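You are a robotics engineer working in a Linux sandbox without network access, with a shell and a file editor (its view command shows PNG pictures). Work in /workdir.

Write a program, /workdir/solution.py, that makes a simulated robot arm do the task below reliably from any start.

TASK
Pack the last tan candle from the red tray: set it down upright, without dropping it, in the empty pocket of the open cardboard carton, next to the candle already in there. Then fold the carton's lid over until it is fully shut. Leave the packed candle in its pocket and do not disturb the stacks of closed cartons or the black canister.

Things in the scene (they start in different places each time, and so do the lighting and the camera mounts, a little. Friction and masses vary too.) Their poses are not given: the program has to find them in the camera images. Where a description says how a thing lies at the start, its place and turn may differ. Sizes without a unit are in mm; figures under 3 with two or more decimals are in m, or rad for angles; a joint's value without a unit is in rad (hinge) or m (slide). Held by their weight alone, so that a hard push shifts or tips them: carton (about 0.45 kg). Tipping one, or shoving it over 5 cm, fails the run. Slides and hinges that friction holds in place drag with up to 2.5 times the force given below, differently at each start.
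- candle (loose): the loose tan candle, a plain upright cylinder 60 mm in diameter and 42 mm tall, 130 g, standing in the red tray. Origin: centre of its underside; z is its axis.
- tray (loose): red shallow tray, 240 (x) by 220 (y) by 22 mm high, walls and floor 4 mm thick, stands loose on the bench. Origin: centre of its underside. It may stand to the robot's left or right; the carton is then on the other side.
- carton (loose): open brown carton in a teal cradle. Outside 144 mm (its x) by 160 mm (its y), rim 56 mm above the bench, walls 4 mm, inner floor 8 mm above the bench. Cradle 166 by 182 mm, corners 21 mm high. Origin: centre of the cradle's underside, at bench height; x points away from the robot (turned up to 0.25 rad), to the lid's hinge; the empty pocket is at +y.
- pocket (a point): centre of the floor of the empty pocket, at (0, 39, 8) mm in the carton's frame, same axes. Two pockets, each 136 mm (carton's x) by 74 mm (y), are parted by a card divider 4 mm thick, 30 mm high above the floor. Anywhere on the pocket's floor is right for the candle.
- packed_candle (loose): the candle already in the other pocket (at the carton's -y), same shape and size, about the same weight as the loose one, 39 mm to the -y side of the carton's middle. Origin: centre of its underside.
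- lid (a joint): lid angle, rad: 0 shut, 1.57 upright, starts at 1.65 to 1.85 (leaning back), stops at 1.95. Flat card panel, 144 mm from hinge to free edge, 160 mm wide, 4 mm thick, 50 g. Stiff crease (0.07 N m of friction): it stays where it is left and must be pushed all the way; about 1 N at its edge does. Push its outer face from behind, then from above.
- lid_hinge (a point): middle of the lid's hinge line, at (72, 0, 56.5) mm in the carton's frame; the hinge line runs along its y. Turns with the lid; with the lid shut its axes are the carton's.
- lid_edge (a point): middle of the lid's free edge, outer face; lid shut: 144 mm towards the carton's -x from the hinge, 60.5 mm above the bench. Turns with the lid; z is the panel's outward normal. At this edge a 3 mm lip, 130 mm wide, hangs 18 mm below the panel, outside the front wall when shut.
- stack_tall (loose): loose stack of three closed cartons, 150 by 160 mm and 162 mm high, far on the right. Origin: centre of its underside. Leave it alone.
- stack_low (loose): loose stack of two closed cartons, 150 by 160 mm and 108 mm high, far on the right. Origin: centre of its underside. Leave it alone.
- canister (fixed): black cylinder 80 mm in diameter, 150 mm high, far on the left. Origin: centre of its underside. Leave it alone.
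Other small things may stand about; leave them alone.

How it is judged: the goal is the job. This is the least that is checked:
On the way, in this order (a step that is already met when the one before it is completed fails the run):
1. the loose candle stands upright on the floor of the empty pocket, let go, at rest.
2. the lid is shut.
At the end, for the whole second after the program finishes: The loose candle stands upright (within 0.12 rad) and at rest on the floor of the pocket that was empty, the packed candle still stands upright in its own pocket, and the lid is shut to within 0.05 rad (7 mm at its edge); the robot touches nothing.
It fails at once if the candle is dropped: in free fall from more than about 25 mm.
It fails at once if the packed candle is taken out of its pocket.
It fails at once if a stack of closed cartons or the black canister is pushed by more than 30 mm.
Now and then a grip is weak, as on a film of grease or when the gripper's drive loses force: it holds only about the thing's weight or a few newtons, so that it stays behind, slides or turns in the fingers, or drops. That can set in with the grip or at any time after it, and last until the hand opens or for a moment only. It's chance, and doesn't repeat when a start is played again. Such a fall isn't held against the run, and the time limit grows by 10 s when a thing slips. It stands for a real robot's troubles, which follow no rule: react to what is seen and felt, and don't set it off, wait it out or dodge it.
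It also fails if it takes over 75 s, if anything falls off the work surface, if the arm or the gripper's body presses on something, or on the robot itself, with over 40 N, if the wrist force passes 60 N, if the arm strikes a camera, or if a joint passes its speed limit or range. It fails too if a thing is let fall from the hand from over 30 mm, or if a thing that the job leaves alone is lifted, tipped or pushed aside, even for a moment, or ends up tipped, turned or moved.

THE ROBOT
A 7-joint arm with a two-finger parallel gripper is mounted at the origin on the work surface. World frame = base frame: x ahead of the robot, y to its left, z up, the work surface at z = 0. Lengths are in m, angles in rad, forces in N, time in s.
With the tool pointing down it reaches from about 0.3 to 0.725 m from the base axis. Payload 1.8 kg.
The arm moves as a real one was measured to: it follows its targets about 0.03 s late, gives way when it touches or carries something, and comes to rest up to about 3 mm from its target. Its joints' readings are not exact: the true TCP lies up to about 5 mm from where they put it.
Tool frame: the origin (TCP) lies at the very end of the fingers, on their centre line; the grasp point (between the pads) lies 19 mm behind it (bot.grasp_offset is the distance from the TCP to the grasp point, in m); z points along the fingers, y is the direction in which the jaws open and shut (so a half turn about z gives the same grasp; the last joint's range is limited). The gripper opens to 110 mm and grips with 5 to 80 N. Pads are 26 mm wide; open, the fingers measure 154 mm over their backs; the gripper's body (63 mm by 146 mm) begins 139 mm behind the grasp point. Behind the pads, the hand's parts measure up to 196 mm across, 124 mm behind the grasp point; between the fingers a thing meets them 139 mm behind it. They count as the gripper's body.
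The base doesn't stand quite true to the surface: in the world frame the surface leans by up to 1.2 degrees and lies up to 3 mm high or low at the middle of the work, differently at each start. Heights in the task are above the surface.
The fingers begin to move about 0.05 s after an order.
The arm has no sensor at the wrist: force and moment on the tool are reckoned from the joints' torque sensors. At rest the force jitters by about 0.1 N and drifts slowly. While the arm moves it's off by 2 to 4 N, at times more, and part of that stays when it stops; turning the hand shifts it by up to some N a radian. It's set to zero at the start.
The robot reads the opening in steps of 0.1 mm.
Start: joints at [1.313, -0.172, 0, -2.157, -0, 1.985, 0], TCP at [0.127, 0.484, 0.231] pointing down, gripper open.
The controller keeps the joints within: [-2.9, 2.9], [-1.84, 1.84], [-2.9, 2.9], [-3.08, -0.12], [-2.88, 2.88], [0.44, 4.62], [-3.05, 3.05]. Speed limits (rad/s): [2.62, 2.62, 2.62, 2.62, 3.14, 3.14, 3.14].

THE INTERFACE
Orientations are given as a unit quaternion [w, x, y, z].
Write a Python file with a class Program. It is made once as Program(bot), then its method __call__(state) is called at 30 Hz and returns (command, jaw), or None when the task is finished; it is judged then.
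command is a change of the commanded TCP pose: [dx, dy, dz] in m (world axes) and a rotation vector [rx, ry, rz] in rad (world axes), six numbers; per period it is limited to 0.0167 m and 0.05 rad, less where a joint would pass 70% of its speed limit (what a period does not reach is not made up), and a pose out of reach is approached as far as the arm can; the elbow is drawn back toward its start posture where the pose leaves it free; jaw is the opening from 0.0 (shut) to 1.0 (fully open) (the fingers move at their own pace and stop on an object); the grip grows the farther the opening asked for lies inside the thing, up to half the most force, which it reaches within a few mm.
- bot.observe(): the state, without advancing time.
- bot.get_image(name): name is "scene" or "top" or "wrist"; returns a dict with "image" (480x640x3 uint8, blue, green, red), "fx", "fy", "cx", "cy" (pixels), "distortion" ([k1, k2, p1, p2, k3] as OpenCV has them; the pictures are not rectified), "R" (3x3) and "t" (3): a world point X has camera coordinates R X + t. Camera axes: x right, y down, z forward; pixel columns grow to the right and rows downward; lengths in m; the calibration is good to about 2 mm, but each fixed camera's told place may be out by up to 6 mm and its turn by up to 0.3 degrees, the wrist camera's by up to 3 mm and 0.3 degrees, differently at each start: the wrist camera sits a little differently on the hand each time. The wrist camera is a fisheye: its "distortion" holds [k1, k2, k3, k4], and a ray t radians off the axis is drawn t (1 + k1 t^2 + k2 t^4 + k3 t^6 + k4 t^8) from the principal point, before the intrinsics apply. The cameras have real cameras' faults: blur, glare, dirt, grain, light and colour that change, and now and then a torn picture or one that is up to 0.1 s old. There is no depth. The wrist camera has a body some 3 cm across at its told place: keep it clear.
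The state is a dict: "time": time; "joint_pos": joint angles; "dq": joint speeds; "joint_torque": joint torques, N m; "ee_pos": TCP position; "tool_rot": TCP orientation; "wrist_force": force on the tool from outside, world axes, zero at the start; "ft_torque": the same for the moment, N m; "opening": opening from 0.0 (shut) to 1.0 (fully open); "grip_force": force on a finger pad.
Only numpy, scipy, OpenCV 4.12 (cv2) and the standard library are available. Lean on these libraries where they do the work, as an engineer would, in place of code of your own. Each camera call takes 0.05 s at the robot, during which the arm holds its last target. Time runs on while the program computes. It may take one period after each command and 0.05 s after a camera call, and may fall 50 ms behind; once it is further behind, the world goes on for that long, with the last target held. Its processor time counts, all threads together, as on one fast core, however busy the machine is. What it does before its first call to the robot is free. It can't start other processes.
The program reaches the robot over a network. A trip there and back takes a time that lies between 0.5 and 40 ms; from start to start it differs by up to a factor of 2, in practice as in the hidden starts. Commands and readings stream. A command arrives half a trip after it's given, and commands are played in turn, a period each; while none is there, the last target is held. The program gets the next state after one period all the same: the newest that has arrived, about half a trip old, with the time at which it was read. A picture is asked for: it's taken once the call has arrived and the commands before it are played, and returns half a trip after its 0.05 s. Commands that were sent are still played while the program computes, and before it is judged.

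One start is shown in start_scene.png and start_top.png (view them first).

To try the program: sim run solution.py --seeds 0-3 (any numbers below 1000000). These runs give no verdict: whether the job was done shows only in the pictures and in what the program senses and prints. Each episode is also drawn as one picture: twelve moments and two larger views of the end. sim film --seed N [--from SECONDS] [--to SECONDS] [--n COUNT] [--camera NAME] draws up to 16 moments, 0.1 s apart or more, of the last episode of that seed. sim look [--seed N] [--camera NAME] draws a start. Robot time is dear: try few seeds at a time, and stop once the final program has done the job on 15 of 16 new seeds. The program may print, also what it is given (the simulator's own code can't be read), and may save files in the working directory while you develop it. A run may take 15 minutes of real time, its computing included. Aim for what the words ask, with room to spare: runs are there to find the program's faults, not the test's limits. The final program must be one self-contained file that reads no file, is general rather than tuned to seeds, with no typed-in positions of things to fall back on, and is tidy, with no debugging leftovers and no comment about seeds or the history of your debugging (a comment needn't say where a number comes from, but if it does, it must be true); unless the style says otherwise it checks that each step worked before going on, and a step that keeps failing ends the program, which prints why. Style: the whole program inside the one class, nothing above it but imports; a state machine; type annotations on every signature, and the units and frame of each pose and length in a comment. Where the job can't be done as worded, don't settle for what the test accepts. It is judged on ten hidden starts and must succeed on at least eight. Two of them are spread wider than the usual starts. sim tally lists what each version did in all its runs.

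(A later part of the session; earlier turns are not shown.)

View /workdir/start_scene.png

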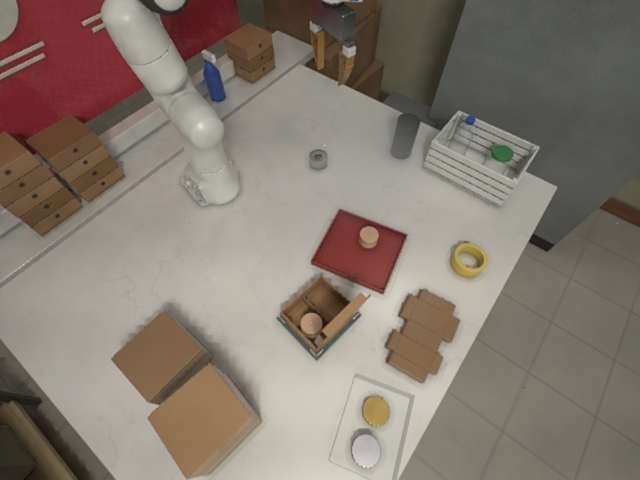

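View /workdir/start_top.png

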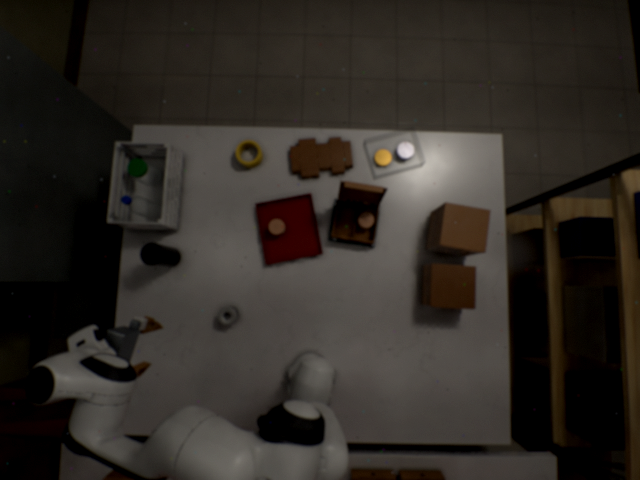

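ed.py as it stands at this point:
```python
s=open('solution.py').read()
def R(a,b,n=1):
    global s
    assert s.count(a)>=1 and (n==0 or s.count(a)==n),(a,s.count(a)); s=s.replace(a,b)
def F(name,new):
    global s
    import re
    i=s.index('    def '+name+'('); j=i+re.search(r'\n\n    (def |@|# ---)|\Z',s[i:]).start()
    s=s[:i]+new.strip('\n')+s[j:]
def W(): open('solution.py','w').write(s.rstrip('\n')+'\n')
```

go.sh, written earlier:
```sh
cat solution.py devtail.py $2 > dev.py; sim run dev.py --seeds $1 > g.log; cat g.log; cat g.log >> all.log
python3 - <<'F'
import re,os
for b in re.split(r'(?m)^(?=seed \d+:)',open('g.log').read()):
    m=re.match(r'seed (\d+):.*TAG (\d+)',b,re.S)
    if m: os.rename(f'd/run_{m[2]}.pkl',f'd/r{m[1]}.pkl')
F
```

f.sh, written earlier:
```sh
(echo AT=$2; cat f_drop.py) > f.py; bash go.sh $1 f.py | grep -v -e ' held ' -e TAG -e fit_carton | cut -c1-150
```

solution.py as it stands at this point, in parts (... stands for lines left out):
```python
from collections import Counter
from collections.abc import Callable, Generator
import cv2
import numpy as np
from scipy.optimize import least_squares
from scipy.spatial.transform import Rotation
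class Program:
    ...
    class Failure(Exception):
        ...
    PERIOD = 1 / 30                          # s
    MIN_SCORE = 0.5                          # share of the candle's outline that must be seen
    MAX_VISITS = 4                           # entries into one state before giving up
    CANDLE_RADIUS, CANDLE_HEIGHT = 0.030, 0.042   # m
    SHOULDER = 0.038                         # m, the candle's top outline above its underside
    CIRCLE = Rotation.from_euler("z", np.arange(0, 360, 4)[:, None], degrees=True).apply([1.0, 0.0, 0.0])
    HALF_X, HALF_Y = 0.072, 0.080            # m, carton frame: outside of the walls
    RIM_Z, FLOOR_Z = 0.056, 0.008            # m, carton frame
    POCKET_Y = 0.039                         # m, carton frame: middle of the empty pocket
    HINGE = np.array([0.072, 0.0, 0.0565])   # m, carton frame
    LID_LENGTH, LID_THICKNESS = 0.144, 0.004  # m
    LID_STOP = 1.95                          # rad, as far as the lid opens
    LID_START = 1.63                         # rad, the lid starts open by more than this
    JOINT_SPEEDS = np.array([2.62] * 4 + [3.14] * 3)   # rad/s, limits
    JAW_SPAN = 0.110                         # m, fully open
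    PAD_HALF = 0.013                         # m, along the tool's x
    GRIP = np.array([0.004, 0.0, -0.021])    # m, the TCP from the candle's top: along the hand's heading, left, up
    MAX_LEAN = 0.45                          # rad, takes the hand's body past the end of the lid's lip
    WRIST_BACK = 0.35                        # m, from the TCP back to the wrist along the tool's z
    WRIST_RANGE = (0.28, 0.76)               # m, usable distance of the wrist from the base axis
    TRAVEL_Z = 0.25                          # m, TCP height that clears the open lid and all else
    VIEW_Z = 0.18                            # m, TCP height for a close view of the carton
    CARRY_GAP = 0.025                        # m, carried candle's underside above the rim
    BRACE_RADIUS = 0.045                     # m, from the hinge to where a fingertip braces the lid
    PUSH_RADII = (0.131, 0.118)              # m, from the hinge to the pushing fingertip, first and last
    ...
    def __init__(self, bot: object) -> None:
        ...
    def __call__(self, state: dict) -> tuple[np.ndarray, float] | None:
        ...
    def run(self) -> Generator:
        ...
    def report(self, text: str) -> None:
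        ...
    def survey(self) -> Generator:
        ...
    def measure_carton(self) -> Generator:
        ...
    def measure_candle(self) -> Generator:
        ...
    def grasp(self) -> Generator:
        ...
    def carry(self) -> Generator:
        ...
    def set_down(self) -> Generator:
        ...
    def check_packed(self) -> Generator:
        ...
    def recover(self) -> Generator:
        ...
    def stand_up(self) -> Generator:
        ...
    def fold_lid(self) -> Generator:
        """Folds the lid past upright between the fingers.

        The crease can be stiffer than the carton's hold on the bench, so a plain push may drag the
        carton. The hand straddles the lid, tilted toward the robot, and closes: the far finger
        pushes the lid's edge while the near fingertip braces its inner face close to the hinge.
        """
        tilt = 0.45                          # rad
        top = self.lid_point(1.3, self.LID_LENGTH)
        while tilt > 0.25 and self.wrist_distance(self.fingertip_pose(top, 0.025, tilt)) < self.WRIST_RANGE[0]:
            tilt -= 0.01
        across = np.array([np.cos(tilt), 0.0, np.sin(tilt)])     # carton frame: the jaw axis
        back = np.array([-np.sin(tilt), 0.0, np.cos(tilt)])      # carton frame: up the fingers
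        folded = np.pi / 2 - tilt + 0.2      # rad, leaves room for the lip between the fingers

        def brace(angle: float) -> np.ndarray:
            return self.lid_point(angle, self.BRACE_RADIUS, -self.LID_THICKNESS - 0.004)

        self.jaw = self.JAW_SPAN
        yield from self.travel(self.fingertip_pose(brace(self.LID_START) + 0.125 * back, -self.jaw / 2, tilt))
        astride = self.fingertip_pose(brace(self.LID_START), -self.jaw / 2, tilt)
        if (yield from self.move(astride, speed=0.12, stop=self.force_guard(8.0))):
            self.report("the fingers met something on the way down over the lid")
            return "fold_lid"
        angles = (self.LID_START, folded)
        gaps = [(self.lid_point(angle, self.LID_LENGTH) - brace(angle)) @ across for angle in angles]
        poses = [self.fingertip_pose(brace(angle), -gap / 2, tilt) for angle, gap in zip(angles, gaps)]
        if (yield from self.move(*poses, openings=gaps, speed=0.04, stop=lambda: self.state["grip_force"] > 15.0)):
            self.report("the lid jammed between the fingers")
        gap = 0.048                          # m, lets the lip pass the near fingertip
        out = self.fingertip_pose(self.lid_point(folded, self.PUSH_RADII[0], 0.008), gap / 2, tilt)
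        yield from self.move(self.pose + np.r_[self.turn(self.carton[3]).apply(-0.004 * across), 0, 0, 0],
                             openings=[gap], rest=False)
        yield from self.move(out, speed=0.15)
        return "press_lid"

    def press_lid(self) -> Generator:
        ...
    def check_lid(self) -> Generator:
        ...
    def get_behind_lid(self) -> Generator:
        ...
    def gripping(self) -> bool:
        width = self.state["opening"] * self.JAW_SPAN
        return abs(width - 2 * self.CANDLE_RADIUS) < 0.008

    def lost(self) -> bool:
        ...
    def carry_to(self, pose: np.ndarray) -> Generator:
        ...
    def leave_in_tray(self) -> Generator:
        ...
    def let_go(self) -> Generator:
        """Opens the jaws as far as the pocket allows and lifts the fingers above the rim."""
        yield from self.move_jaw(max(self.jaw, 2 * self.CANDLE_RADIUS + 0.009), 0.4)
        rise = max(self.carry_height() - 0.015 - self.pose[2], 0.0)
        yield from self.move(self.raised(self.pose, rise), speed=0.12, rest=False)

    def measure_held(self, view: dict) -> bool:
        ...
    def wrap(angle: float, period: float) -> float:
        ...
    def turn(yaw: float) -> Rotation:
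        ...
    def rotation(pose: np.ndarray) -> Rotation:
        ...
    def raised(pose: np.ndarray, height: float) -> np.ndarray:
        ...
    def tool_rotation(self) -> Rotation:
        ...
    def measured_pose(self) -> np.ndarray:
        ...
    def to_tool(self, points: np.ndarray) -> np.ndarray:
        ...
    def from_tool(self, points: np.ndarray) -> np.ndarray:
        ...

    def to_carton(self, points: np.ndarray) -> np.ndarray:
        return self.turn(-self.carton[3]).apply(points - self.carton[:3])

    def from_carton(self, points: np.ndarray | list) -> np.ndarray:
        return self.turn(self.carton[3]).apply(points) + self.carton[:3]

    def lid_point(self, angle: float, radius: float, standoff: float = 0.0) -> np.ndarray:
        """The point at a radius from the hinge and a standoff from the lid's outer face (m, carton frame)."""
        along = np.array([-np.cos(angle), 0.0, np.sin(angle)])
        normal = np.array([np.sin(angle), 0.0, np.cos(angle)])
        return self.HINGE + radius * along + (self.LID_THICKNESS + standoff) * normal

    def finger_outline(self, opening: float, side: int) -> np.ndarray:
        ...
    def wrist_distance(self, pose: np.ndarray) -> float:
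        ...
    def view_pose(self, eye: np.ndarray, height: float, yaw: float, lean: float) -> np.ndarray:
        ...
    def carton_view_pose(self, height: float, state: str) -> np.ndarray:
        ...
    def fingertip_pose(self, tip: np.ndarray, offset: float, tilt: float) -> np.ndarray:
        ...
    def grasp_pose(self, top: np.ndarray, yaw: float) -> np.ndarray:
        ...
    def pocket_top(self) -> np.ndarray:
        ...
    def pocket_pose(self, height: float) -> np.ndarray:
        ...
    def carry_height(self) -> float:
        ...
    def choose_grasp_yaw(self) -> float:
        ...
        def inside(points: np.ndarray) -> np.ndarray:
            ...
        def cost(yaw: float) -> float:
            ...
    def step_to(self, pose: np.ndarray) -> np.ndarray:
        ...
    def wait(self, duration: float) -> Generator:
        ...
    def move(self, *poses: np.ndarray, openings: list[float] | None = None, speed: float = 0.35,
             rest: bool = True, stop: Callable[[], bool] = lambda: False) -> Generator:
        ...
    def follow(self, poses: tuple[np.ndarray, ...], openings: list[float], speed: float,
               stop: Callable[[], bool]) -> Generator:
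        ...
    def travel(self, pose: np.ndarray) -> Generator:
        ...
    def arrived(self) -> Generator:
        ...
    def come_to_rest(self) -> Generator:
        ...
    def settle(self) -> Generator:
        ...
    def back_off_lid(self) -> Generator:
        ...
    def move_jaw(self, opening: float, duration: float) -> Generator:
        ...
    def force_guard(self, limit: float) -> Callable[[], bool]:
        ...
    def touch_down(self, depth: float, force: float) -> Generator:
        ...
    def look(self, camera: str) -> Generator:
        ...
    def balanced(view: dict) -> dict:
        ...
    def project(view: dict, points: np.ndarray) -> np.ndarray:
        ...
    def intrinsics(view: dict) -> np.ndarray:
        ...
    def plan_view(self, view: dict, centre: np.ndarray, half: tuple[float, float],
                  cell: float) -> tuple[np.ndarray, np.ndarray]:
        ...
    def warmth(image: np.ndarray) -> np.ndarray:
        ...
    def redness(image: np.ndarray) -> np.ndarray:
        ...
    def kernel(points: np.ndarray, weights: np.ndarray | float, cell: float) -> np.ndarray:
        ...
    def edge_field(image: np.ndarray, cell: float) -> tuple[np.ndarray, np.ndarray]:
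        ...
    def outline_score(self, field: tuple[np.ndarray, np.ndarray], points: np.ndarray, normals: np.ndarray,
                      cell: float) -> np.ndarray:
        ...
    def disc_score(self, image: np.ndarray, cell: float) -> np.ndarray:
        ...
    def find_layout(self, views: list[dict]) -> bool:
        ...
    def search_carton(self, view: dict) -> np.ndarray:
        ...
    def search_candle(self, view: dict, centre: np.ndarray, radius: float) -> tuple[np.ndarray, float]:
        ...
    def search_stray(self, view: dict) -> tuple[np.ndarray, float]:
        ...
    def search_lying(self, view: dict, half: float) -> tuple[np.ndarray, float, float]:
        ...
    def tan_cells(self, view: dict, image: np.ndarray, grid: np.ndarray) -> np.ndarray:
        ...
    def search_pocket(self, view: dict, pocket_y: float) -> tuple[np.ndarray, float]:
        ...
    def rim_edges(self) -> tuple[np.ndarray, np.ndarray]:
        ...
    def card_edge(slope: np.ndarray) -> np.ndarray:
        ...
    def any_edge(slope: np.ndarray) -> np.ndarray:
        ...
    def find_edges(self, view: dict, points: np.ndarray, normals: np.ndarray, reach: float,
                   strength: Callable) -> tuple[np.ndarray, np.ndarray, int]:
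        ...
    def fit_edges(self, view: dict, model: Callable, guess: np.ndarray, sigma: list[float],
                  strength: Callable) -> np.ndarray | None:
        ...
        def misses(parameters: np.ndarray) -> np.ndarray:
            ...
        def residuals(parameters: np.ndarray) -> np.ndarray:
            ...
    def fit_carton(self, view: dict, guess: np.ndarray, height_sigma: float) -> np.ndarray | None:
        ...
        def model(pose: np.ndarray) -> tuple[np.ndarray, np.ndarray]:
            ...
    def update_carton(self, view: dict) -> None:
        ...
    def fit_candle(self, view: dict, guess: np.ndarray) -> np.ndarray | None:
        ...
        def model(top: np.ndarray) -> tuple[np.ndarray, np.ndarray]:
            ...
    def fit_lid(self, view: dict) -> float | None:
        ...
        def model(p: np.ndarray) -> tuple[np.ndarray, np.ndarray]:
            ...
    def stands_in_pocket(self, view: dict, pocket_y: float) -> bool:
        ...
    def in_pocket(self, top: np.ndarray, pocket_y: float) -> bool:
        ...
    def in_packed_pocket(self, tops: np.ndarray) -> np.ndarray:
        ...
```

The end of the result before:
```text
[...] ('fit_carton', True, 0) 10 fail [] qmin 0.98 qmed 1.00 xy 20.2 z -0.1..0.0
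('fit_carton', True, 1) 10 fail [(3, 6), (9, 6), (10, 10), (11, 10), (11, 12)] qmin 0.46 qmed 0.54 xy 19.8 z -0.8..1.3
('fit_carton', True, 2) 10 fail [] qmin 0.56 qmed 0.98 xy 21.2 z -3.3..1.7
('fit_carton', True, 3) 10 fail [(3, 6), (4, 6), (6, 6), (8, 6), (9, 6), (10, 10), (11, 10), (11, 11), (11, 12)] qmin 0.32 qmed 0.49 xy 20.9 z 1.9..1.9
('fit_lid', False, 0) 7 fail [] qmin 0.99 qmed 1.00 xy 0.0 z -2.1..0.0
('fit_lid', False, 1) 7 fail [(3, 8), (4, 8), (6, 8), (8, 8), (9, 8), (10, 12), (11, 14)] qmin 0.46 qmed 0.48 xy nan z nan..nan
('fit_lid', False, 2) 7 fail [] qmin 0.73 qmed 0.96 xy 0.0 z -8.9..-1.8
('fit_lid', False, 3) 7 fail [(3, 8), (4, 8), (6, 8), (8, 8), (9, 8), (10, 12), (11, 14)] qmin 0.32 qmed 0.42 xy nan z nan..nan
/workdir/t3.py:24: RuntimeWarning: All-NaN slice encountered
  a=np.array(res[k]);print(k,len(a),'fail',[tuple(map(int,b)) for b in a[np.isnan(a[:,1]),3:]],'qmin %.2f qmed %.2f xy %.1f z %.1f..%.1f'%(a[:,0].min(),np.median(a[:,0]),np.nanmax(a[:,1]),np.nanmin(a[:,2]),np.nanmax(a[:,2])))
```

```bash
cd /workdir; python3 - <<'E'
from ed import *
F("find_edges",'''
    def find_edges(self, view: dict, points: np.ndarray, normals: np.ndarray, reach: float,
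                   strength: Callable) -> tuple[np.ndarray, np.ndarray, int]:
        """Searches along each normal: the indices with an edge, its world points, and how many were in sight."""
        step = 0.0002                        # m
        offsets = np.arange(-reach, reach + step / 2, step)
        lines = points[:, None] + offsets[:, None] * normals[:, None]
        sideways = np.cross(normals, [0.0, 0.0, 1.0])[:, None]
        # Each profile is the mean of five parallel ones, against grain.
        maps = [self.project(view, lines + shift * sideways).astype(np.float32)
                for shift in np.linspace(-0.003, 0.003, 5)]   # m
        profiles = np.mean([cv2.remap(view["image"], pixels, None, cv2.INTER_LINEAR) for pixels in maps], axis=0)
        in_sight = cv2.remap(view["clear"], maps[2], None, cv2.INTER_NEAREST).all(axis=1)
        slope = cv2.GaussianBlur(np.gradient(profiles, axis=1), (25, 1), 4.5)
        response = strength(slope)
        peak = response.argmax(axis=1)
        found = np.flatnonzero(in_sight & (peak > 0) & (peak < len(offsets) - 1) & (response.max(axis=1) > 0.0005))
        return found, lines[found, peak[found]], int(in_sight.sum())
''')
R('''        return dict(view, image=view["image"] / np.maximum(white, 1).astype(np.float32))''','''        image = view["image"] / np.maximum(white, 1).astype(np.float32)
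        return dict(view, image=cv2.GaussianBlur(image, (0, 0), 1.2) if view["fisheye"] else image)''')
R('''        return bool(np.all(np.abs(miss) < [0.042, 0.012, 0.010]))''','''        # Glare swells the outline, so the height reads high more often than low.
        return bool(abs(miss[0]) < 0.042 and abs(miss[1]) < 0.011 and -0.010 < miss[2] < 0.018)''')
R("0.0, -0.021])","0.0, -0.023])")
R("candle[2] > guess[2] + 0.016","candle[2] > guess[2] + 0.018")
W()
E
python3 -W ignore t3.py; cat solution.py
```

```text
('candle', False, 0) 30 fail [] qmin 0.80 qmed 1.00 xy 0.8 z -3.9..-1.5
('candle', False, 1) 30 fail [] qmin 0.78 qmed 1.00 xy 1.1 z -4.7..-1.4
('candle', False, 2) 30 fail [] qmin 0.78 qmed 1.00 xy 1.2 z -0.9..10.0
('candle', False, 3) 30 fail [] qmin 0.79 qmed 1.00 xy 1.4 z -6.6..-1.9
('candle', True, 0) 22 fail [] qmin 0.76 qmed 1.00 xy 0.4 z -1.7..-0.6
('candle', True, 1) 22 fail [] qmin 0.78 qmed 1.00 xy 0.5 z -1.6..-0.6
('candle', True, 2) 22 fail [] qmin 0.72 qmed 0.97 xy 1.9 z -0.7..6.9
('candle', True, 3) 22 fail [] qmin 0.70 qmed 0.97 xy 0.8 z -3.0..-0.8
('fit_carton', False, 0) 20 fail [] qmin 0.99 qmed 1.00 xy 0.2 z 0.3..0.8
('fit_carton', False, 1) 20 fail [] qmin 0.94 qmed 0.98 xy 0.3 z -0.0..1.0
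('fit_carton', False, 2) 20 fail [] qmin 0.76 qmed 0.95 xy 3.1 z -8.5..2.5
('fit_carton', False, 3) 20 fail [] qmin 0.81 qmed 0.93 xy 0.5 z 0.1..2.4
('fit_carton', True, 0) 10 fail [] qmin 0.97 qmed 0.98 xy 20.3 z 0.0..0.3
('fit_carton', True, 1) 10 fail [] qmin 0.94 qmed 0.98 xy 20.1 z -0.1..0.3
('fit_carton', True, 2) 10 fail [] qmin 0.68 qmed 0.97 xy 21.4 z -3.5..1.7
('fit_carton', True, 3) 10 fail [] qmin 0.91 qmed 0.95 xy 20.3 z -0.2..0.6
('fit_lid', False, 0) 7 fail [] qmin 0.99 qmed 1.00 xy 0.0 z -2.3..0.3
('fit_lid', False, 1) 7 fail [] qmin 0.83 qmed 0.89 xy 0.0 z -2.8..-0.1
('fit_lid', False, 2) 7 fail [] qmin 0.74 qmed 0.94 xy 0.0 z -9.5..-0.4
('fit_lid', False, 3) 7 fail [] qmin 0.81 qmed 0.88 xy 0.0 z -2.2..1.2
from collections import Counter
from collections.abc import Callable, Generator

import cv2
import numpy as np
from scipy.optimize import least_squares
from scipy.spatial.transform import Rotation


class Program:
    """Packs the loose candle into the carton's empty pocket, then shuts the lid.

    A state machine: each state is a generator that yields one command per period and
    returns the name of the next state. The fixed cameras find things roughly, the wrist
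    camera measures them by fitting their edges, and the force on the tool ends each descent.

    Lengths are in m, angles in rad, forces in N, times in s, and all is in the world frame
    unless a comment names another.
      hand pose    [x, y, z, yaw, lean, roll]: the TCP, the heading of the tool's x, and how far
                   the fingers are swung from straight down toward that heading and to its left
      carton pose  [x, y, z, yaw]: the carton's origin and the heading of its x
      candle       [x, y, z]: the centre of its top outline, at the rounded shoulder
    """

    class Failure(Exception):
        """A step cannot be completed; the message says why."""

    PERIOD = 1 / 30                          # s
    MIN_SCORE = 0.5                          # share of the candle's outline that must be seen
    MAX_VISITS = 4                           # entries into one state before giving up

    CANDLE_RADIUS, CANDLE_HEIGHT = 0.030, 0.042   # m
    SHOULDER = 0.038                         # m, the candle's top outline above its underside
    CIRCLE = Rotation.from_euler("z", np.arange(0, 360, 4)[:, None], degrees=True).apply([1.0, 0.0, 0.0])
    HALF_X, HALF_Y = 0.072, 0.080            # m, carton frame: outside of the walls
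    RIM_Z, FLOOR_Z = 0.056, 0.008            # m, carton frame
    POCKET_Y = 0.039                         # m, carton frame: middle of the empty pocket
    HINGE = np.array([0.072, 0.0, 0.0565])   # m, carton frame
    LID_LENGTH, LID_THICKNESS = 0.144, 0.004  # m
    LID_STOP = 1.95                          # rad, as far as the lid opens
    LID_START = 1.63                         # rad, the lid starts open by more than this

    JOINT_SPEEDS = np.array([2.62] * 4 + [3.14] * 3)   # rad/s, limits
    JAW_SPAN = 0.110                         # m, fully open
    PAD_HALF = 0.013                         # m, along the tool's x
    GRIP = np.array([0.004, 0.0, -0.023])    # m, the TCP from the candle's top: along the hand's heading, left, up
    MAX_LEAN = 0.45                          # rad, takes the hand's body past the end of the lid's lip
    WRIST_BACK = 0.35                        # m, from the TCP back to the wrist along the tool's z
    WRIST_RANGE = (0.28, 0.76)               # m, usable distance of the wrist from the base axis
    TRAVEL_Z = 0.25                          # m, TCP height that clears the open lid and all else
    VIEW_Z = 0.18                            # m, TCP height for a close view of the carton
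    CARRY_GAP = 0.025                        # m, carried candle's underside above the rim
    BRACE_RADIUS = 0.045                     # m, from the hinge to where a fingertip braces the lid
    PUSH_RADII = (0.131, 0.118)              # m, from the hinge to the pushing fingertip, first and last

    # ------------------------------------------------------------------ state machine

    def __init__(self, bot: object) -> None:
        cv2.setNumThreads(1)
        self.bot = bot
        self.state = bot.observe()
        self.pose = self.measured_pose()     # commanded hand pose
        self.jaw = self.JAW_SPAN             # m, commanded opening
        self.camera_offset = np.zeros(3)     # m, tool frame: the wrist camera's place
        self.camera_axes = np.eye(3)         # tool frame: the wrist camera's axes, as columns
        self.carton = np.zeros(4)            # carton pose
        self.candle = np.zeros(3)            # the loose candle
        self.lying_heading = 0.0             # rad, toward the top of a candle that has fallen over
        self.held = np.zeros(3)              # m, tool frame: the candle in the hand
        self.tray = np.zeros((4, 2), np.float32)  # m, the tray's corners (x, y)
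        self.lean = self.MAX_LEAN            # rad, the hand's lean while it has the candle
        self.put_back = False                # whether the candle has been put back for a better grip
        self.visits = Counter()              # entries into each state
        self.steps = self.run()

    def __call__(self, state: dict) -> tuple[np.ndarray, float] | None:
        self.state = state
        command = next(self.steps, None)
        return None if command is None else (command, self.jaw / self.JAW_SPAN)

    def run(self) -> Generator:
        states = {step.__name__: step for step in (
            self.survey, self.measure_carton, self.measure_candle, self.grasp, self.carry,
            self.set_down, self.check_packed, self.recover, self.stand_up, self.fold_lid,
            self.press_lid, self.check_lid, self.get_behind_lid)}
        name = "survey"
        try:
            while name != "done":
                self.visits[name] += 1
                if self.visits[name] > self.MAX_VISITS:
                    raise self.Failure(f"no success in {self.MAX_VISITS} tries")
                name = yield from states[name]()
            self.report("candle packed and lid shut")
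        except self.Failure as failure:
            self.report(f"stopped in {name}: {failure}")

    def report(self, text: str) -> None:
        print(f"[{self.state['time']:5.1f} s] {text}")

    # ------------------------------------------------------------------ states

    def survey(self) -> Generator:
        """Finds the tray, the candle and the carton roughly with the fixed cameras."""
        wrist = self.bot.get_image("wrist")
        self.camera_offset = self.to_tool(-wrist["R"].T @ wrist["t"])
        self.camera_axes = self.tool_rotation().inv().as_matrix() @ wrist["R"].T
        if self.find_layout([(yield from self.look("top")), (yield from self.look("scene"))]):
            return "measure_carton"
        self.report("the tray and the two candles were not all seen")
        yield from self.wait(0.3)
        return "survey"

    def measure_carton(self) -> Generator:
        """Finds the carton's rim from high up, then measures it from closer."""
        yield from self.travel(self.carton_view_pose(self.TRAVEL_Z, "measure_carton"))
        self.carton = self.search_carton((yield from self.look("wrist")))
        yield from self.move(self.carton_view_pose(self.VIEW_Z, "measure_carton"))
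        view = yield from self.look("wrist")
        carton = self.fit_carton(view, self.search_carton(view), 0.01)
        if carton is None:
            self.report("the carton's rim was not found")
            return "measure_carton"
        self.carton = carton
        while self.lean > 0.05 and self.wrist_distance(self.pocket_pose(0.0)) > self.WRIST_RANGE[1]:
            self.lean -= 0.01
        return "measure_candle"

    def measure_candle(self) -> Generator:
        """Measures the candle from straight above, with the hand turned as it will grip."""
        yaw = self.choose_grasp_yaw()
        self.jaw = self.JAW_SPAN
        eye = self.candle + self.turn(yaw).apply([0.0, 0.01, 0.0])   # keeps the fingers out of the way
        pose = self.view_pose(eye, self.candle[2] + 0.04, yaw, self.lean)
        close = np.linalg.norm(pose[:3] - self.pose[:3]) < 0.06
        yield from self.move(pose) if close else self.travel(pose)
        view = yield from self.look("wrist")
        guess, score = self.search_candle(view, self.candle, 0.03)
        candle = self.fit_candle(view, guess)
        if candle is None or candle[2] > guess[2] + 0.018:
            # Its outline is no true circle: it lies on its side or stands askew.
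            middle, self.lying_heading, lying = self.search_lying(view, 0.09)
            if lying > max(score, self.MIN_SCORE):
                self.candle = middle
                return "stand_up"
            candle = guess if score > self.MIN_SCORE else None
        if candle is None or self.in_packed_pocket(candle):
            self.report("the candle is not where it was expected")
            return "recover"
        self.candle = candle
        return "check_packed" if self.in_pocket(candle, self.POCKET_Y) else "grasp"

    def grasp(self) -> Generator:
        """Grips the candle and lifts it to carrying height."""
        pose = self.grasp_pose(self.candle, self.pose[3])
        self.jaw = 2 * self.CANDLE_RADIUS + 0.022
        yield from self.move(self.raised(pose, 0.045))
        if not (yield from self.move(pose, speed=0.08, stop=self.force_guard(8.0))):
            yield from self.settle()
        elif self.state["ee_pos"][2] > pose[2] + 0.008:
            self.report("the hand met something on the way down to the candle")
            return "recover"
        yield from self.move_jaw(2 * self.CANDLE_RADIUS - 0.015, 0.5)
        self.held = self.to_tool(self.candle)
        self.held[1] = 0.0                   # the jaws centre it
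        if self.gripping():
            pose[2] = max(self.carry_height(), pose[2] + 0.03)
            yield from self.move(pose, speed=0.2, rest=False, stop=self.lost)
        if self.lost() or not self.measure_held((yield from self.look("wrist"))):
            self.report("the grasp did not hold")
            return "recover"
        return "carry"

    def carry(self) -> Generator:
        """Brings the candle over the pocket."""
        over = self.pocket_pose(0.0)
        over[2] = self.pose[2]
        yield from self.carry_to(over)
        if self.lost():
            self.report("the candle slipped out on the way")
            return "recover"
        return "set_down"

    def set_down(self) -> Generator:
        """Lines the candle up with the pocket, lowers it until it stands, and lets go."""
        view = yield from self.look("wrist")     # one view of both, so that the arm's errors cancel
        if not self.measure_held(view):
            self.report("the candle has slipped in the hand")
            return "recover"
        self.update_carton(view)
        goal = self.pocket_pose(0.0)
        goal[:3] = self.pocket_top() - self.rotation(goal).apply(self.held)
        yield from self.move(np.r_[goal[:2], self.pose[2], goal[3:]])
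        yield from self.settle()
        blocked = self.force_guard(7.0)
        if not (yield from self.move(self.raised(goal, 0.012), speed=0.08, stop=lambda: blocked() or self.lost())):
            yield from self.settle()
            yield from self.touch_down(0.026, 4.0)
        gap = self.state["ee_pos"][2] - goal[2]
        if self.gripping() and gap > 0.015:
            self.report(f"the candle met something {gap * 1000:.0f} mm above the pocket's floor")
            yield from self.move(np.r_[self.pose[:2], self.carry_height(), self.pose[3:]], speed=0.1)
            return "set_down"
        yield from self.let_go()
        return "check_packed"

    def check_packed(self) -> Generator:
        """Confirms that a candle stands on the floor of each pocket."""
        yield from self.back_off_lid()
        yield from self.move(self.carton_view_pose(self.VIEW_Z, "check_packed"))
        view = yield from self.look("wrist")
        self.update_carton(view)
        if not self.stands_in_pocket(view, self.POCKET_Y):
            self.report("the candle does not stand in its pocket")
            return "recover"
        if not self.stands_in_pocket(view, -self.POCKET_Y):
            self.report("the packed candle is not seen standing in its pocket")
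            return "check_packed"
        return "fold_lid"

    def recover(self) -> Generator:
        """Frees the hand, putting back a candle that sits badly in it, and finds the candle again."""
        if self.gripping():
            self.put_back = True
            yield from self.carry_to(np.r_[self.tray.mean(axis=0), self.pose[2:]])
            if self.gripping():
                yield from self.leave_in_tray()
                return "measure_candle"
        yield from self.let_go()
        yield from self.back_off_lid()
        yield from self.travel(self.view_pose(self.candle, self.TRAVEL_Z + 0.05, self.pose[3], 0.0))
        yield from self.move_jaw(self.JAW_SPAN, 0.1)
        view = yield from self.look("wrist")
        top, standing = self.search_stray(view)
        middle, self.lying_heading, lying = self.search_lying(view, 0.22)
        if max(standing, lying) < self.MIN_SCORE:
            self.report("the candle is not in sight")
            share = (0.5, 1.0, 0.0)[(self.visits["recover"] - 1) % 3]   # of the way from the tray to the carton
            self.candle[:2] = (1 - share) * self.tray.mean(axis=0) + share * self.carton[:2]
            return "recover"
        self.candle = top if standing >= lying else middle
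        return "measure_candle" if standing >= lying else "stand_up"

    def stand_up(self) -> Generator:
        """Grips a candle that lies on its side, swings it nearly upright, and leaves it in the tray."""
        if self.in_packed_pocket(self.candle):
            raise self.Failure("the candle fell in beside the packed one, where the fingers have no room")
        easiest = np.arctan2(self.candle[1], self.candle[0]) - 0.85
        yaw = easiest + self.wrap(self.lying_heading - easiest, np.pi)
        lean = -0.6 * np.sign(np.cos(yaw - self.lying_heading))   # rad, toward the candle's top
        yield from self.travel(self.view_pose(self.candle, self.TRAVEL_Z - 0.03, yaw, 0.0))
< truncated lines 271-697 >
...p.ndarray, np.ndarray]:
        """Cosine and sine of twice the colour slope's direction, fading to zero where there is no edge."""
        gx, gy = (cv2.Sobel(image, cv2.CV_32F, *order, scale=1 / (8 * cell)) for order in ((1, 0), (0, 1)))
        xx, yy, xy = (gx * gx).sum(axis=2), (gy * gy).sum(axis=2), (gx * gy).sum(axis=2)
        energy = xx + yy + 12.0 ** 2         # slopes below 12 bench whites per m count for little
        return (xx - yy) / energy, 2 * xy / energy

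    def outline_score(self, field: tuple[np.ndarray, np.ndarray], points: np.ndarray, normals: np.ndarray,
                      cell: float) -> np.ndarray:
        """For each cell of an edge field, how fully (up to 1) an outline about it lies on edges."""
        twice = 2 * np.arctan2(normals[:, 1], normals[:, 0])
        return (cv2.filter2D(field[0], -1, self.kernel(points, np.cos(twice), cell))
                + cv2.filter2D(field[1], -1, self.kernel(points, np.sin(twice), cell)))

    def disc_score(self, image: np.ndarray, cell: float) -> np.ndarray:
        return self.outline_score(self.edge_field(image, cell), self.CANDLE_RADIUS * self.CIRCLE, self.CIRCLE, cell)

    # ------------------------------------------------------------------ rough searches

    def find_layout(self, views: list[dict]) -> bool:
        """Sets the tray, the candle and the carton from the fixed views; returns whether all were seen."""
        cell = 0.003                                                  # m
        centre = np.array([0.5, 0.0, self.SHOULDER + 0.008])     # m: mid-reach, at the candles' tops
        plans = [self.plan_view(view, centre, (0.33, 0.55), cell) for view in views]
        images, grid = [plan[0] for plan in plans], plans[0][1]

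        redness = np.mean([self.redness(image) for image in images], axis=0)
        red = (redness > max(0.05, 0.4 * cv2.blur(redness, (25, 25)).max())).astype(np.uint8)
        red = cv2.morphologyEx(red, cv2.MORPH_OPEN, np.ones((3, 3)))
        contours = cv2.findContours(red, cv2.RETR_EXTERNAL, cv2.CHAIN_APPROX_SIMPLE)[0]
        if not contours:
            return False
        corners = cv2.boxPoints(cv2.minAreaRect(max(contours, key=cv2.contourArea)))
        in_tray = cv2.fillConvexPoly(np.zeros_like(red), corners.astype(np.int32), 1) > 0
        self.tray = (grid[0, 0, :2] + corners * cell).astype(np.float32)

        # The cameras may disagree by a centimetre, so each one's peaks are widened before they are added.
        discs = np.mean([cv2.dilate(self.disc_score(image, cell), np.ones((5, 5))) for image in images], axis=0)
        discs = cv2.GaussianBlur(discs, (0, 0), 1.0)
        card = np.mean([np.clip(self.warmth(image) / 0.1, 0, 1) for image in images], axis=0) * ~in_tray
        loose = discs * in_tray
        not_yellow = cv2.blur(redness, (31, 31)) > -0.04
        packed = discs * not_yellow * cv2.filter2D(card, -1, self.kernel(0.042 * self.CIRCLE, 1.0, cell))
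        self.candle = grid.reshape(-1, 3)[loose.argmax()]
        x, y, _ = grid.reshape(-1, 3)[packed.argmax()]
        self.carton = np.array([x, y + self.POCKET_Y, 0.0, 0.0])
        return loose.max() > 0.35 and packed.max() > 0.2

    def search_carton(self, view: dict) -> np.ndarray:
        """The carton pose near the rough one at which card ends along the front and side walls."""
        cell = 0.002                         # m
        image, grid = self.plan_view(view, self.from_carton([0.0, 0.0, self.RIM_Z]), (0.18, 0.18), cell)
        card = np.clip(self.warmth(image) / 0.15, 0, 1)
        points, normals = self.rim_edges()
        offsets = np.linspace(-0.005, 0.005, 6)   # m, outward
        band = np.concatenate([points + offset * normals for offset in offsets])
        weights = np.repeat(-np.sign(offsets), len(points))
        near = np.linalg.norm(grid[..., :2] - self.carton[:2], axis=-1) < 0.06
        best, best_score = self.carton, -np.inf
        for yaw in np.arange(-0.48, 0.49, 0.04):
            score = cv2.filter2D(card, -1, self.kernel(self.turn(yaw).apply(band), weights, cell))[near]
            if score.max() > best_score:
                best, best_score = np.r_[grid[near][score.argmax(), :2], self.carton[2], yaw], score.max()
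        return best

    def search_candle(self, view: dict, centre: np.ndarray, radius: float) -> tuple[np.ndarray, float]:
        """The most candle-like disc within a radius of a point and at its height, and its score."""
        cell = 0.0015                        # m
        image, grid = self.plan_view(view, centre, (radius + 0.04, radius + 0.04), cell)
        near = np.linalg.norm(grid - centre, axis=-1) <= radius
        score = self.disc_score(image, cell)[near]
        return grid[near][score.argmax()], float(score.max())

    def search_stray(self, view: dict) -> tuple[np.ndarray, float]:
        """The most candle-like disc, other than the packed candle, low down or on top of the carton, and its score."""
        cell = 0.002                         # m
        low = np.r_[self.candle[:2], self.carton[2] + self.SHOULDER + 0.004]
        high = self.from_carton([0.0, 0.0, self.RIM_Z + self.SHOULDER - 0.003])
        packed, packed_score = self.search_pocket(view, -self.POCKET_Y)
        found = []
        for centre, half in ((low, 0.24), (high, 0.11)):   # m
            image, grid = self.plan_view(view, centre, (half, half), cell)
            score = self.disc_score(image, cell) * self.tan_cells(view, image, grid) * ~self.in_packed_pocket(grid)
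            if packed_score > 0.55:
                score *= np.linalg.norm(self.project(view, grid) - self.project(view, packed), axis=-1) > 30   # pixels
            found.append((grid.reshape(-1, 3)[score.argmax()], float(score.max())))
        return max(found, key=lambda match: match[1])

    def search_lying(self, view: dict, half: float) -> tuple[np.ndarray, float, float]:
        """The best match for a candle on its side near the last known place: its middle, its top's heading, a score.

        The pale band round the candle is nearer to its underside than to its top.
        """
        cell = 0.002                         # m
        centre = np.r_[self.candle[:2], self.carton[2] + self.CANDLE_RADIUS + 0.004]
        image, grid = self.plan_view(view, centre, (half, half), cell)
        field, tan, warmth = self.edge_field(image, cell), self.tan_cells(view, image, grid), self.warmth(image)
        along = np.linspace(-0.85, 0.85, 18)
        square = np.array([row for s in along for e in (-1, 1) for row in ([e, s, 0, e, 0, 0], [s, e, 0, 0, e, 0])])
        outline = square[:, :3] * [self.CANDLE_HEIGHT / 2, self.CANDLE_RADIUS, 0.0]   # m, x toward the candle's top
        stripes = np.array([[x, 0.02 * s, 0.0] for x in (-0.009, 0.009) for s in along])
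        found = []
        for heading in np.linspace(-np.pi, np.pi, 40, endpoint=False):
            turn = self.turn(heading)
            band = cv2.filter2D(warmth, -1, self.kernel(turn.apply(stripes), np.sign(stripes[:, 0]), cell))
            score = self.outline_score(field, turn.apply(outline), turn.apply(square[:, 3:]), cell)
            score *= tan * np.clip(band / 0.02, 0, 1)
            found.append((grid.reshape(-1, 3)[score.argmax()], float(heading), float(score.max())))
        return max(found, key=lambda match: match[2])

    def tan_cells(self, view: dict, image: np.ndarray, grid: np.ndarray) -> np.ndarray:
        """The cells of a plan view that are warm in colour, neither red nor yellow, and not a finger."""
        colour = cv2.blur(image, (15, 15))
        in_sight = cv2.remap(view["clear"], self.project(view, grid).astype(np.float32), None, cv2.INTER_NEAREST)
        return (in_sight > 0) & (self.warmth(colour) > 0.05) & (np.abs(self.redness(colour) - 0.04) < 0.08)

    def search_pocket(self, view: dict, pocket_y: float) -> tuple[np.ndarray, float]:
        """The most candle-like disc in the pocket at a y (m, carton frame), and its score."""
        return self.search_candle(view, self.from_carton([0.0, pocket_y, self.FLOOR_Z + self.SHOULDER]), 0.04)

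    # ------------------------------------------------------------------ edge fitting

    def rim_edges(self) -> tuple[np.ndarray, np.ndarray]:
        """Points and outward normals along the outside of the front and side rims (m, carton frame)."""
        along = np.linspace(-0.9, 0.9, 30)
        rows = [[-self.HALF_X, 0.85 * s * self.HALF_Y, self.RIM_Z, -1, 0, 0] for s in along]
        rows += [[s * self.HALF_X, side * self.HALF_Y, self.RIM_Z, 0, side, 0] for side in (-1, 1) for s in along]
        return np.array(rows)[:, :3], np.array(rows)[:, 3:]

    @staticmethod
    def card_edge(slope: np.ndarray) -> np.ndarray:
        """Edge strength of colour slopes that lead from brown to grey or teal."""
        return slope[..., 0] - slope[..., 2]

    @staticmethod
    def any_edge(slope: np.ndarray) -> np.ndarray:
        return np.linalg.norm(slope, axis=-1)

    def find_edges(self, view: dict, points: np.ndarray, normals: np.ndarray, reach: float,
                   strength: Callable) -> tuple[np.ndarray, np.ndarray, int]:
        """Searches along each normal: the indices with an edge, its world points, and how many were in sight."""
        step = 0.0002                        # m
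        offsets = np.arange(-reach, reach + step / 2, step)
        lines = points[:, None] + offsets[:, None] * normals[:, None]
        sideways = np.cross(normals, [0.0, 0.0, 1.0])[:, None]
        # Each profile is the mean of five parallel ones, against grain.
        maps = [self.project(view, lines + shift * sideways).astype(np.float32)
                for shift in np.linspace(-0.003, 0.003, 5)]   # m
        profiles = np.mean([cv2.remap(view["image"], pixels, None, cv2.INTER_LINEAR) for pixels in maps], axis=0)
        in_sight = cv2.remap(view["clear"], maps[2], None, cv2.INTER_NEAREST).all(axis=1)
        slope = cv2.GaussianBlur(np.gradient(profiles, axis=1), (25, 1), 4.5)
        response = strength(slope)
        peak = response.argmax(axis=1)
        found = np.flatnonzero(in_sight & (peak > 0) & (peak < len(offsets) - 1) & (response.max(axis=1) > 0.0005))
        return found, lines[found, peak[found]], int(in_sight.sum())

    def fit_edges(self, view: dict, model: Callable, guess: np.ndarray, sigma: list[float],
                  strength: Callable) -> np.ndarray | None:
        """The parameters that put a model's outline on a view's edges, or None if too little of it fits.

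        model(parameters) gives world points and level outward normals; sigma says how far
        each parameter is expected to be from its guess.
        """
        noise = 0.0005                       # m, of one edge point
        eye = -view["R"].T @ view["t"]

        def misses(parameters: np.ndarray) -> np.ndarray:
            points, normals = (part[index] for part in model(parameters))
            hits = eye + (seen - eye) * ((points[:, 2] - eye[2]) / (seen[:, 2] - eye[2]))[:, None]
            return ((hits - points) * normals).sum(axis=1) / noise

        def residuals(parameters: np.ndarray) -> np.ndarray:
            miss = misses(parameters)
            return np.r_[np.sign(miss) * np.sqrt(np.log1p(miss ** 2)), (parameters - guess) / sigma]

        fit = guess
        for reach in (0.006, 0.004, 0.0025):     # m
            index, seen, in_sight = self.find_edges(view, *model(fit), reach, strength)
            fit = least_squares(residuals, fit, x_scale=sigma, ftol=1e-4, max_nfev=20).x
        matched = np.count_nonzero(np.abs(misses(fit)) < 2.5)
        return fit if matched >= max(20, 0.55 * in_sight) else None

    def fit_carton(self, view: dict, guess: np.ndarray, height_sigma: float) -> np.ndarray | None:
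        """The carton pose that matches its rim; the rim's apparent width gives the height."""
        points, normals = self.rim_edges()

        def model(pose: np.ndarray) -> tuple[np.ndarray, np.ndarray]:
            turn = self.turn(pose[3])
            return turn.apply(points) + pose[:3], turn.apply(normals)

        return self.fit_edges(view, model, guess, [0.01, 0.01, height_sigma, 0.1], self.card_edge)

    def update_carton(self, view: dict) -> None:
        """Refreshes the measured carton pose, which stands if this view shows too little of the rim."""
        for guess in (self.search_carton(view), self.carton):
            carton = self.fit_carton(view, guess, 0.001)
            if carton is not None:
                self.carton = carton
                return

    def fit_candle(self, view: dict, guess: np.ndarray) -> np.ndarray | None:
        """The top of an upright candle; its apparent size gives the height."""
        def model(top: np.ndarray) -> tuple[np.ndarray, np.ndarray]:
            return top + self.CANDLE_RADIUS * self.CIRCLE, self.CIRCLE

        return self.fit_edges(view, model, guess, [0.01, 0.01, 0.02], self.any_edge)

    def fit_lid(self, view: dict) -> float | None:
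        """The angle of a lid that is shut or nearly so."""
        points, normals = self.rim_edges()
        panel = points + [0.0, 0.0, self.HINGE[2] + self.LID_THICKNESS - self.RIM_Z] - self.HINGE
        lip = 0.004                          # m, by which the lip stands out at the front
        panel[:, 0] += lip * normals[:, 0]

        def model(p: np.ndarray) -> tuple[np.ndarray, np.ndarray]:
            turn = self.turn(p[3])
            outline = Rotation.from_rotvec([0.0, p[4], 0.0]).apply(panel) + self.HINGE
            return turn.apply(outline) + p[:3], turn.apply(normals)

        guess = np.r_[self.search_carton(view), 0.0]
        guess[:3] += self.turn(guess[3]).apply([lip, 0.0, 0.0])
        fit = self.fit_edges(view, model, guess, [0.01, 0.01, 0.001, 0.1, 0.1], self.card_edge)
        return None if fit is None else float(fit[4])

    def stands_in_pocket(self, view: dict, pocket_y: float) -> bool:
        """Whether a view shows an upright candle in the pocket at a y (m, carton frame)."""
        top = self.fit_candle(view, self.search_pocket(view, pocket_y)[0])
        return top is not None and self.in_pocket(top, pocket_y)

    def in_pocket(self, top: np.ndarray, pocket_y: float) -> bool:
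        """Whether a candle's top is at standing height in the pocket at a y (m, carton frame)."""
        miss = self.to_carton(top) - [0.0, pocket_y, self.FLOOR_Z + self.SHOULDER]
        # Glare swells the outline, so the height reads high more often than low.
        return bool(abs(miss[0]) < 0.042 and abs(miss[1]) < 0.011 and -0.010 < miss[2] < 0.018)

    def in_packed_pocket(self, tops: np.ndarray) -> np.ndarray:
        """Whether candle tops lie down in the packed candle's pocket, where nothing may be gripped."""
        x, y, z = self.to_carton(tops.reshape(-1, 3)).T
        inside = (np.abs(x) < self.HALF_X) & (-self.HALF_Y < y) & (y < 0) & (z < self.RIM_Z + 0.015)
        return inside.reshape(tops.shape[:-1])
```

```bash
cd /workdir; python3 - <<'E'
from ed import *
R("0.0, -0.023])","0.0, -0.021])")
R("        return abs(width - 2 * self.CANDLE_RADIUS) < 0.008","        return self.jaw < 2 * self.CANDLE_RADIUS and abs(width - 2 * self.CANDLE_RADIUS) < 0.008")
R('''        self.candle = top if standing >= lying else middle
        return "measure_candle" if standing >= lying else "stand_up"
''','''        if lying > standing:
            self.candle = middle
            return "stand_up"
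        self.candle = top
        return "check_packed" if self.in_pocket(top, self.POCKET_Y) else "measure_candle"
''')
R('''        self.jaw = self.JAW_SPAN
        eye = self.candle + self.turn(yaw).apply([0.0, 0.01, 0.0])   # keeps the fingers out of the way
''','''        near_lid = np.linalg.norm(self.to_carton(self.candle)[:2]) < 0.17   # m
        self.jaw = self.GRASP_OPENING if near_lid else self.JAW_SPAN
        eye = self.candle + self.turn(yaw).apply([0.0, 0.01, 0.0])   # m, keeps the fingers out of the way
''')
R("self.jaw = 2 * self.CANDLE_RADIUS + 0.022","self.jaw = self.GRASP_OPENING")
R("self.move_jaw(2 * self.CANDLE_RADIUS - 0.015,","self.move_jaw(self.GRIP_OPENING,",2)
R("max(self.jaw, 2 * self.CANDLE_RADIUS + 0.009)","max(self.jaw, self.RELEASE_OPENING)")
R("    PAD_HALF =","    GRASP_OPENING, GRIP_OPENING, RELEASE_OPENING = 0.082, 0.045, 0.069   # m: before, during and after a grip\n    PAD_HALF =")
R('''            self.report("the lid jammed between the fingers")
''','''            self.report("the lid jammed between the fingers")
            yield from self.move_jaw(self.JAW_SPAN, 0.3)
            yield from self.move(self.shifted(self.pose, 0.125 * back), speed=0.12)
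            return "get_behind_lid"
''')
R('''        yield from self.move(self.pose + np.r_[self.turn(self.carton[3]).apply(-0.004 * across), 0, 0, 0],
                             openings=[gap], rest=False)''','''        yield from self.move(self.shifted(self.pose, -0.004 * across), openings=[gap], rest=False)''')
R('''    def lid_point(''','''    def shifted(self, pose: np.ndarray, step: np.ndarray) -> np.ndarray:
        """A hand pose moved by a step (m, carton frame)."""
        return np.r_[pose[:3] + self.turn(self.carton[3]).apply(step), pose[3:]]

    def lid_point(''')
R("        cell = 0.003                                                  # m","        cell = 0.003                         # m")
R("# m: mid-reach, at the candles' tops","# m: middle of the searched area, at candle height")
R('''"""The most candle-like disc, other than the packed candle, low down or on top of the carton, and its score."""''','''"""The best disc other than the packed candle, low down or on top of the carton, and its score."""''')
R("The best match for a candle on its side near the last known place: its middle, its top's heading, a score.","The best match nearby for a candle on its side: its middle, its top's heading, and a score.")
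R('''    CIRCLE = Rotation.from_euler("z", np.arange(0, 360, 4)[:, None], degrees=True).apply([1.0, 0.0, 0.0])''','''    CIRCLE = np.array([[np.cos(a), np.sin(a), 0.0] for a in np.radians(range(0, 360, 4))])   # level unit vectors''')
W()
E
awk 'length>120' solution.py; bash go.sh 13-15 | grep -v TAG| cut -c1-150;  bash go.sh 7 | grep -v TAG| cut -c1-150
```

```text
seed 13: ran (36.18 s, 0.4 s of it while the program computed)
  peaks (forces smoothed over 0.04 s; joint_speed as a share of its limit): {'wrist_N': 5.42, 'joint_speed': 0.48}
  printed:
    [  5.6 s] fit_carton [3] [ 0.5648  0.2804  0.0009 -0.1171] d=[-0.2299  1.3633  0.8712] 
    [  9.2 s] fit_candle [4] [ 0.5593 -0.2345  0.0384] d=[-0.7287 -0.549  -7.5609] [  54.7075 -512.0273   37.5679]
    [ 13.2 s] fit_candle [5] [ 0.5576 -0.2343  0.1211] d=[ 1.5182 -0.9384  1.6456] [  53.0502 -511.9338  120.2335]
    [ 13.2 s] held [  5.495    0.     -20.8168] -> [  6.0244   1.5708 -22.3874] open 56.9 F 40.0 yaw -1.80 lean 0.45
    [ 16.5 s] fit_candle [6] [0.5639 0.3198 0.1236] d=[ 1.7857 -1.1985  2.344 ] [ -5.4708  39.0294 122.706 ]
    [ 16.5 s] held [  6.0244   1.5708 -22.3874] -> [  6.7986   1.2481 -24.6226] open 56.9 F 40.0 yaw -1.69 lean 0.45
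    [ 16.5 s] fit_carton [6] [ 0.5645  0.2814 -0.0012 -0.1147] d=[-0.2217  1.0046 -2.0522] 
    [ 19.9 s] touch True after 7.5 tcp in carton [-4.1387 34.0737 25.1555]
    [ 23.5 s] fit_carton [7] [ 0.5646  0.2806  0.0001 -0.1182] d=[0.0173 1.277  1.2729] 
    [ 23.5 s] fit_candle [7] [0.5643 0.3206 0.0487] d=[-0.3279 -1.7335  2.5945] [-4.9435 39.6882 48.5945]
    [ 23.5 s] fit_candle [7] [0.5799 0.2384 0.0446] d=[ 0.4081 -0.5509 -1.5408] [ 20.1879 -40.178   44.4592]
    [ 32.9 s] touch True after 14.4 tcp in carton [-69.6251  -0.2268  61.4328]
    [ 34.8 s] fit_lid [8] [ 0.5626  0.2802 -0.0016 -0.1193  0.0113] d=[ 0.1031 -0.0103 -1.7353] 
    [ 34.8 s] candle packed and lid shut
    qmin [-0.02 -0.19 -0.36 -2.18 -0.52  1.62 -0.  ] qmax [ 1.31  0.83  0.11 -1.2   0.05  2.7   2.6 ]
seed 14: ran (35.07 s, 0.38 s of it while the program computed)
  peaks (forces smoothed over 0.04 s; joint_speed as a share of its limit): {'wrist_N': 5.86, 'joint_speed': 0.42}
  printed:
    [  5.5 s] fit_carton [3] [ 0.4079  0.1344 -0.001   0.1788] d=[ 0.8794  0.4378 -0.9654] 
    [  8.4 s] fit_candle [4] [ 0.4582 -0.169   0.0416] d=[ 0.2436  0.4546 -4.3523] [  -4.4169 -307.6022   42.6131]
    [ 12.4 s] fit_candle [5] [ 0.4573 -0.169   0.1163] d=[-0.6242  0.259  -0.6078] [  -5.305  -307.43    117.2371]
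    [ 12.4 s] held [  5.1446   0.     -20.465 ] -> [  4.5802   0.5855 -20.0663] open 57.0 F 40.0 yaw -1.45 lean 0.45
    [ 14.9 s] fit_candle [6] [0.3959 0.172  0.117 ] d=[-0.0013 -1.4656  0.6336] [ -5.0837  39.1209 117.9865]
    [ 14.9 s] held [  4.5802   0.5855 -20.0663] -> [  4.703    0.611  -20.7111] open 57.0 F 40.0 yaw -1.39 lean 0.45
    [ 14.9 s] fit_carton [6] [ 0.4064  0.1366 -0.0028  0.1837] d=[ 0.5119  0.1316 -1.8693] 
    [ 18.7 s] touch True after 13.6 tcp in carton [-4.6551 34.5972 24.25  ]
    [ 22.2 s] fit_carton [7] [ 0.4078  0.1345 -0.0012  0.1791] d=[ 1.3659 -0.0877  1.6359] 
    [ 22.2 s] fit_candle [7] [0.3977 0.1735 0.0448] d=[-0.1389  0.6328 -0.0133] [-2.976  40.1818 45.9867]
    [ 22.2 s] fit_candle [7] [0.419  0.0973 0.0455] d=[-0.2329 -0.3483  0.6649] [  4.4041 -38.6268  46.6649]
    [ 31.8 s] touch True after 16.0 tcp in carton [-68.3064  -0.1168  59.4486]
    [ 33.7 s] fit_lid [8] [ 0.408   0.1344 -0.0017  0.1785 -0.0131] d=[ 2.2452 -0.7162 -0.4891] 
    [ 33.7 s] candle packed and lid shut
    qmin [-0.12 -0.62 -0.22 -2.89 -0.87  1.88 -0.  ] qmax [ 1.31  0.13  0.38 -2.14  0.03  3.01  2.44]
seed 15: ran (35.45 s, 0.37 s of it while the program computed)
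  peaks (forces smoothed over 0.04 s; joint_speed as a share of its limit): {'wrist_N': 6.7, 'joint_speed': 0.46}
  printed:
    [  5.8 s] fit_carton [3] [ 0.5217 -0.2172 -0.0045 -0.2244] d=[-0.2658 -1.2038 -4.4635] 
    [  8.8 s] fit_candle [4] [0.4554 0.2503 0.0427] d=[ 0.3741  1.3251 -3.2564] [-168.7408  441.0369   47.2071]
    [ 12.9 s] fit_candle [5] [0.4569 0.2478 0.1124] d=[-0.9935 -0.7766 -1.3616] [-166.6904  438.8964  116.9038]
    [ 12.9 s] held [  5.6721   0.     -20.7002] -> [  6.6607  -2.4776 -18.6985] open 56.9 F 40.0 yaw -1.80 lean 0.45
    [ 15.6 s] fit_candle [6] [ 0.528  -0.1783  0.116 ] d=[-0.4865 -0.3782  4.1025] [ -2.5265  39.3192 120.5068]
    [ 15.6 s] held [  6.6607  -2.4776 -18.6985] -> [  7.0331  -3.2418 -23.0451] open 56.9 F 40.0 yaw -1.80 lean 0.45
    [ 15.6 s] fit_carton [6] [ 0.5217 -0.2146 -0.0066 -0.225 ] d=[-0.0789  0.5874 -2.1674] 
    [ 19.0 s] touch True after 8.4 tcp in carton [-8.9062 35.2923 26.4327]
    [ 22.6 s] fit_carton [7] [ 0.5217 -0.2173 -0.0049 -0.2264] d=[ 0.0224 -0.6369  1.7189] 
    [ 22.6 s] fit_candle [7] [ 0.5264 -0.1782  0.0439] d=[ 0.4912 -0.4248  2.7797] [-4.1479 39.148  48.7797]
    [ 22.6 s] fit_candle [7] [ 0.5335 -0.26    0.0398] d=[-0.4602 -0.2909 -1.3294] [ 21.091  -39.0587  44.6706]
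    [ 32.2 s] touch True after 15.1 tcp in carton [-68.1817   0.0265  60.2685]
    [ 34.1 s] fit_lid [8] [ 0.5222 -0.2173 -0.0055 -0.2254 -0.0034] d=[ 0.6497 -1.2948 -0.6078] 
    [ 34.1 s] candle packed and lid shut
    qmin [-0.44 -0.68 -0.35 -2.54 -0.57  1.56 -0.  ] qmax [ 1.31  0.47  0.37 -1.79  0.3   2.95  2.65]
seed 13 drawn, picture: /workdir/pics/film_39_13.png
seed 14 drawn, picture: /workdir/pics/film_39_14.png
seed 15 drawn, picture: /workdir/pics/film_39_15.png
3 run
seed 7: ran (34.68 s, 0.36 s of it while the program computed)
  peaks (forces smoothed over 0.04 s; joint_speed as a share of its limit): {'wrist_N': 8.42, 'joint_speed': 0.42}
  printed:
    [  5.6 s] fit_carton [3] [ 0.5475  0.1543  0.0038 -0.1285] d=[2.5053 0.3449 3.8056] 
    [  8.6 s] fit_candle [4] [ 0.4616 -0.1879  0.0392] d=[-0.8733 -0.4141 -6.771 ] [ -41.2978 -350.4437   35.4234]
    [ 12.6 s] fit_candle [5] [ 0.4628 -0.1884  0.1246] d=[-0.379   0.0434  2.4188] [ -40.0746 -350.7337  120.7553]
    [ 12.6 s] held [  5.2943   0.     -20.5787] -> [  5.9875  -1.0507 -22.9314] open 56.9 F 40.0 yaw -1.90 lean 0.45
    [ 15.3 s] fit_candle [6] [0.5499 0.1938 0.127 ] d=[0.2053 0.6221 2.65  ] [ -2.7142  39.4262 123.1757]
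    [ 15.3 s] held [  5.9875  -1.0507 -22.9314] -> [  6.6782  -1.3075 -25.5455] open 56.9 F 40.0 yaw -1.70 lean 0.45
    [ 15.3 s] fit_carton [6] [ 0.5462  0.155   0.0015 -0.118 ] d=[ 0.6592 -1.3911 -2.2759] 
    [ 18.4 s] touch True after 4.6 tcp in carton [-6.8084 33.6994 27.4418]
    [ 21.9 s] fit_carton [7] [ 0.5475  0.1544  0.0041 -0.1292] d=[ 1.3379 -0.572   2.5752] 
    [ 21.9 s] fit_candle [7] [0.5468 0.1937 0.0521] d=[ 0.2881 -0.8852  2.0293] [-5.7435 38.874  48.0293]
    [ 21.9 s] fit_candle [7] [0.542  0.114  0.0481] d=[ 1.0445 -0.251  -2.047 ] [ -0.2262 -40.7951  43.953 ]
    [ 31.5 s] touch True after 14.9 tcp in carton [-69.4419  -0.4341  60.7554]
    [ 33.3 s] fit_lid [8] [ 0.5466  0.1543  0.0029 -0.1276 -0.008 ] d=[ 1.1642  0.431  -1.1854] 
    [ 33.3 s] candle packed and lid shut
    qmin [-0.06 -0.29 -0.25 -2.43 -0.61  1.83 -0.  ] qmax [ 1.31  0.54  0.17 -1.69  0.    2.83  2.45]
seed 7 drawn, picture: /workdir/pics/film_40_7.png
1 run
```

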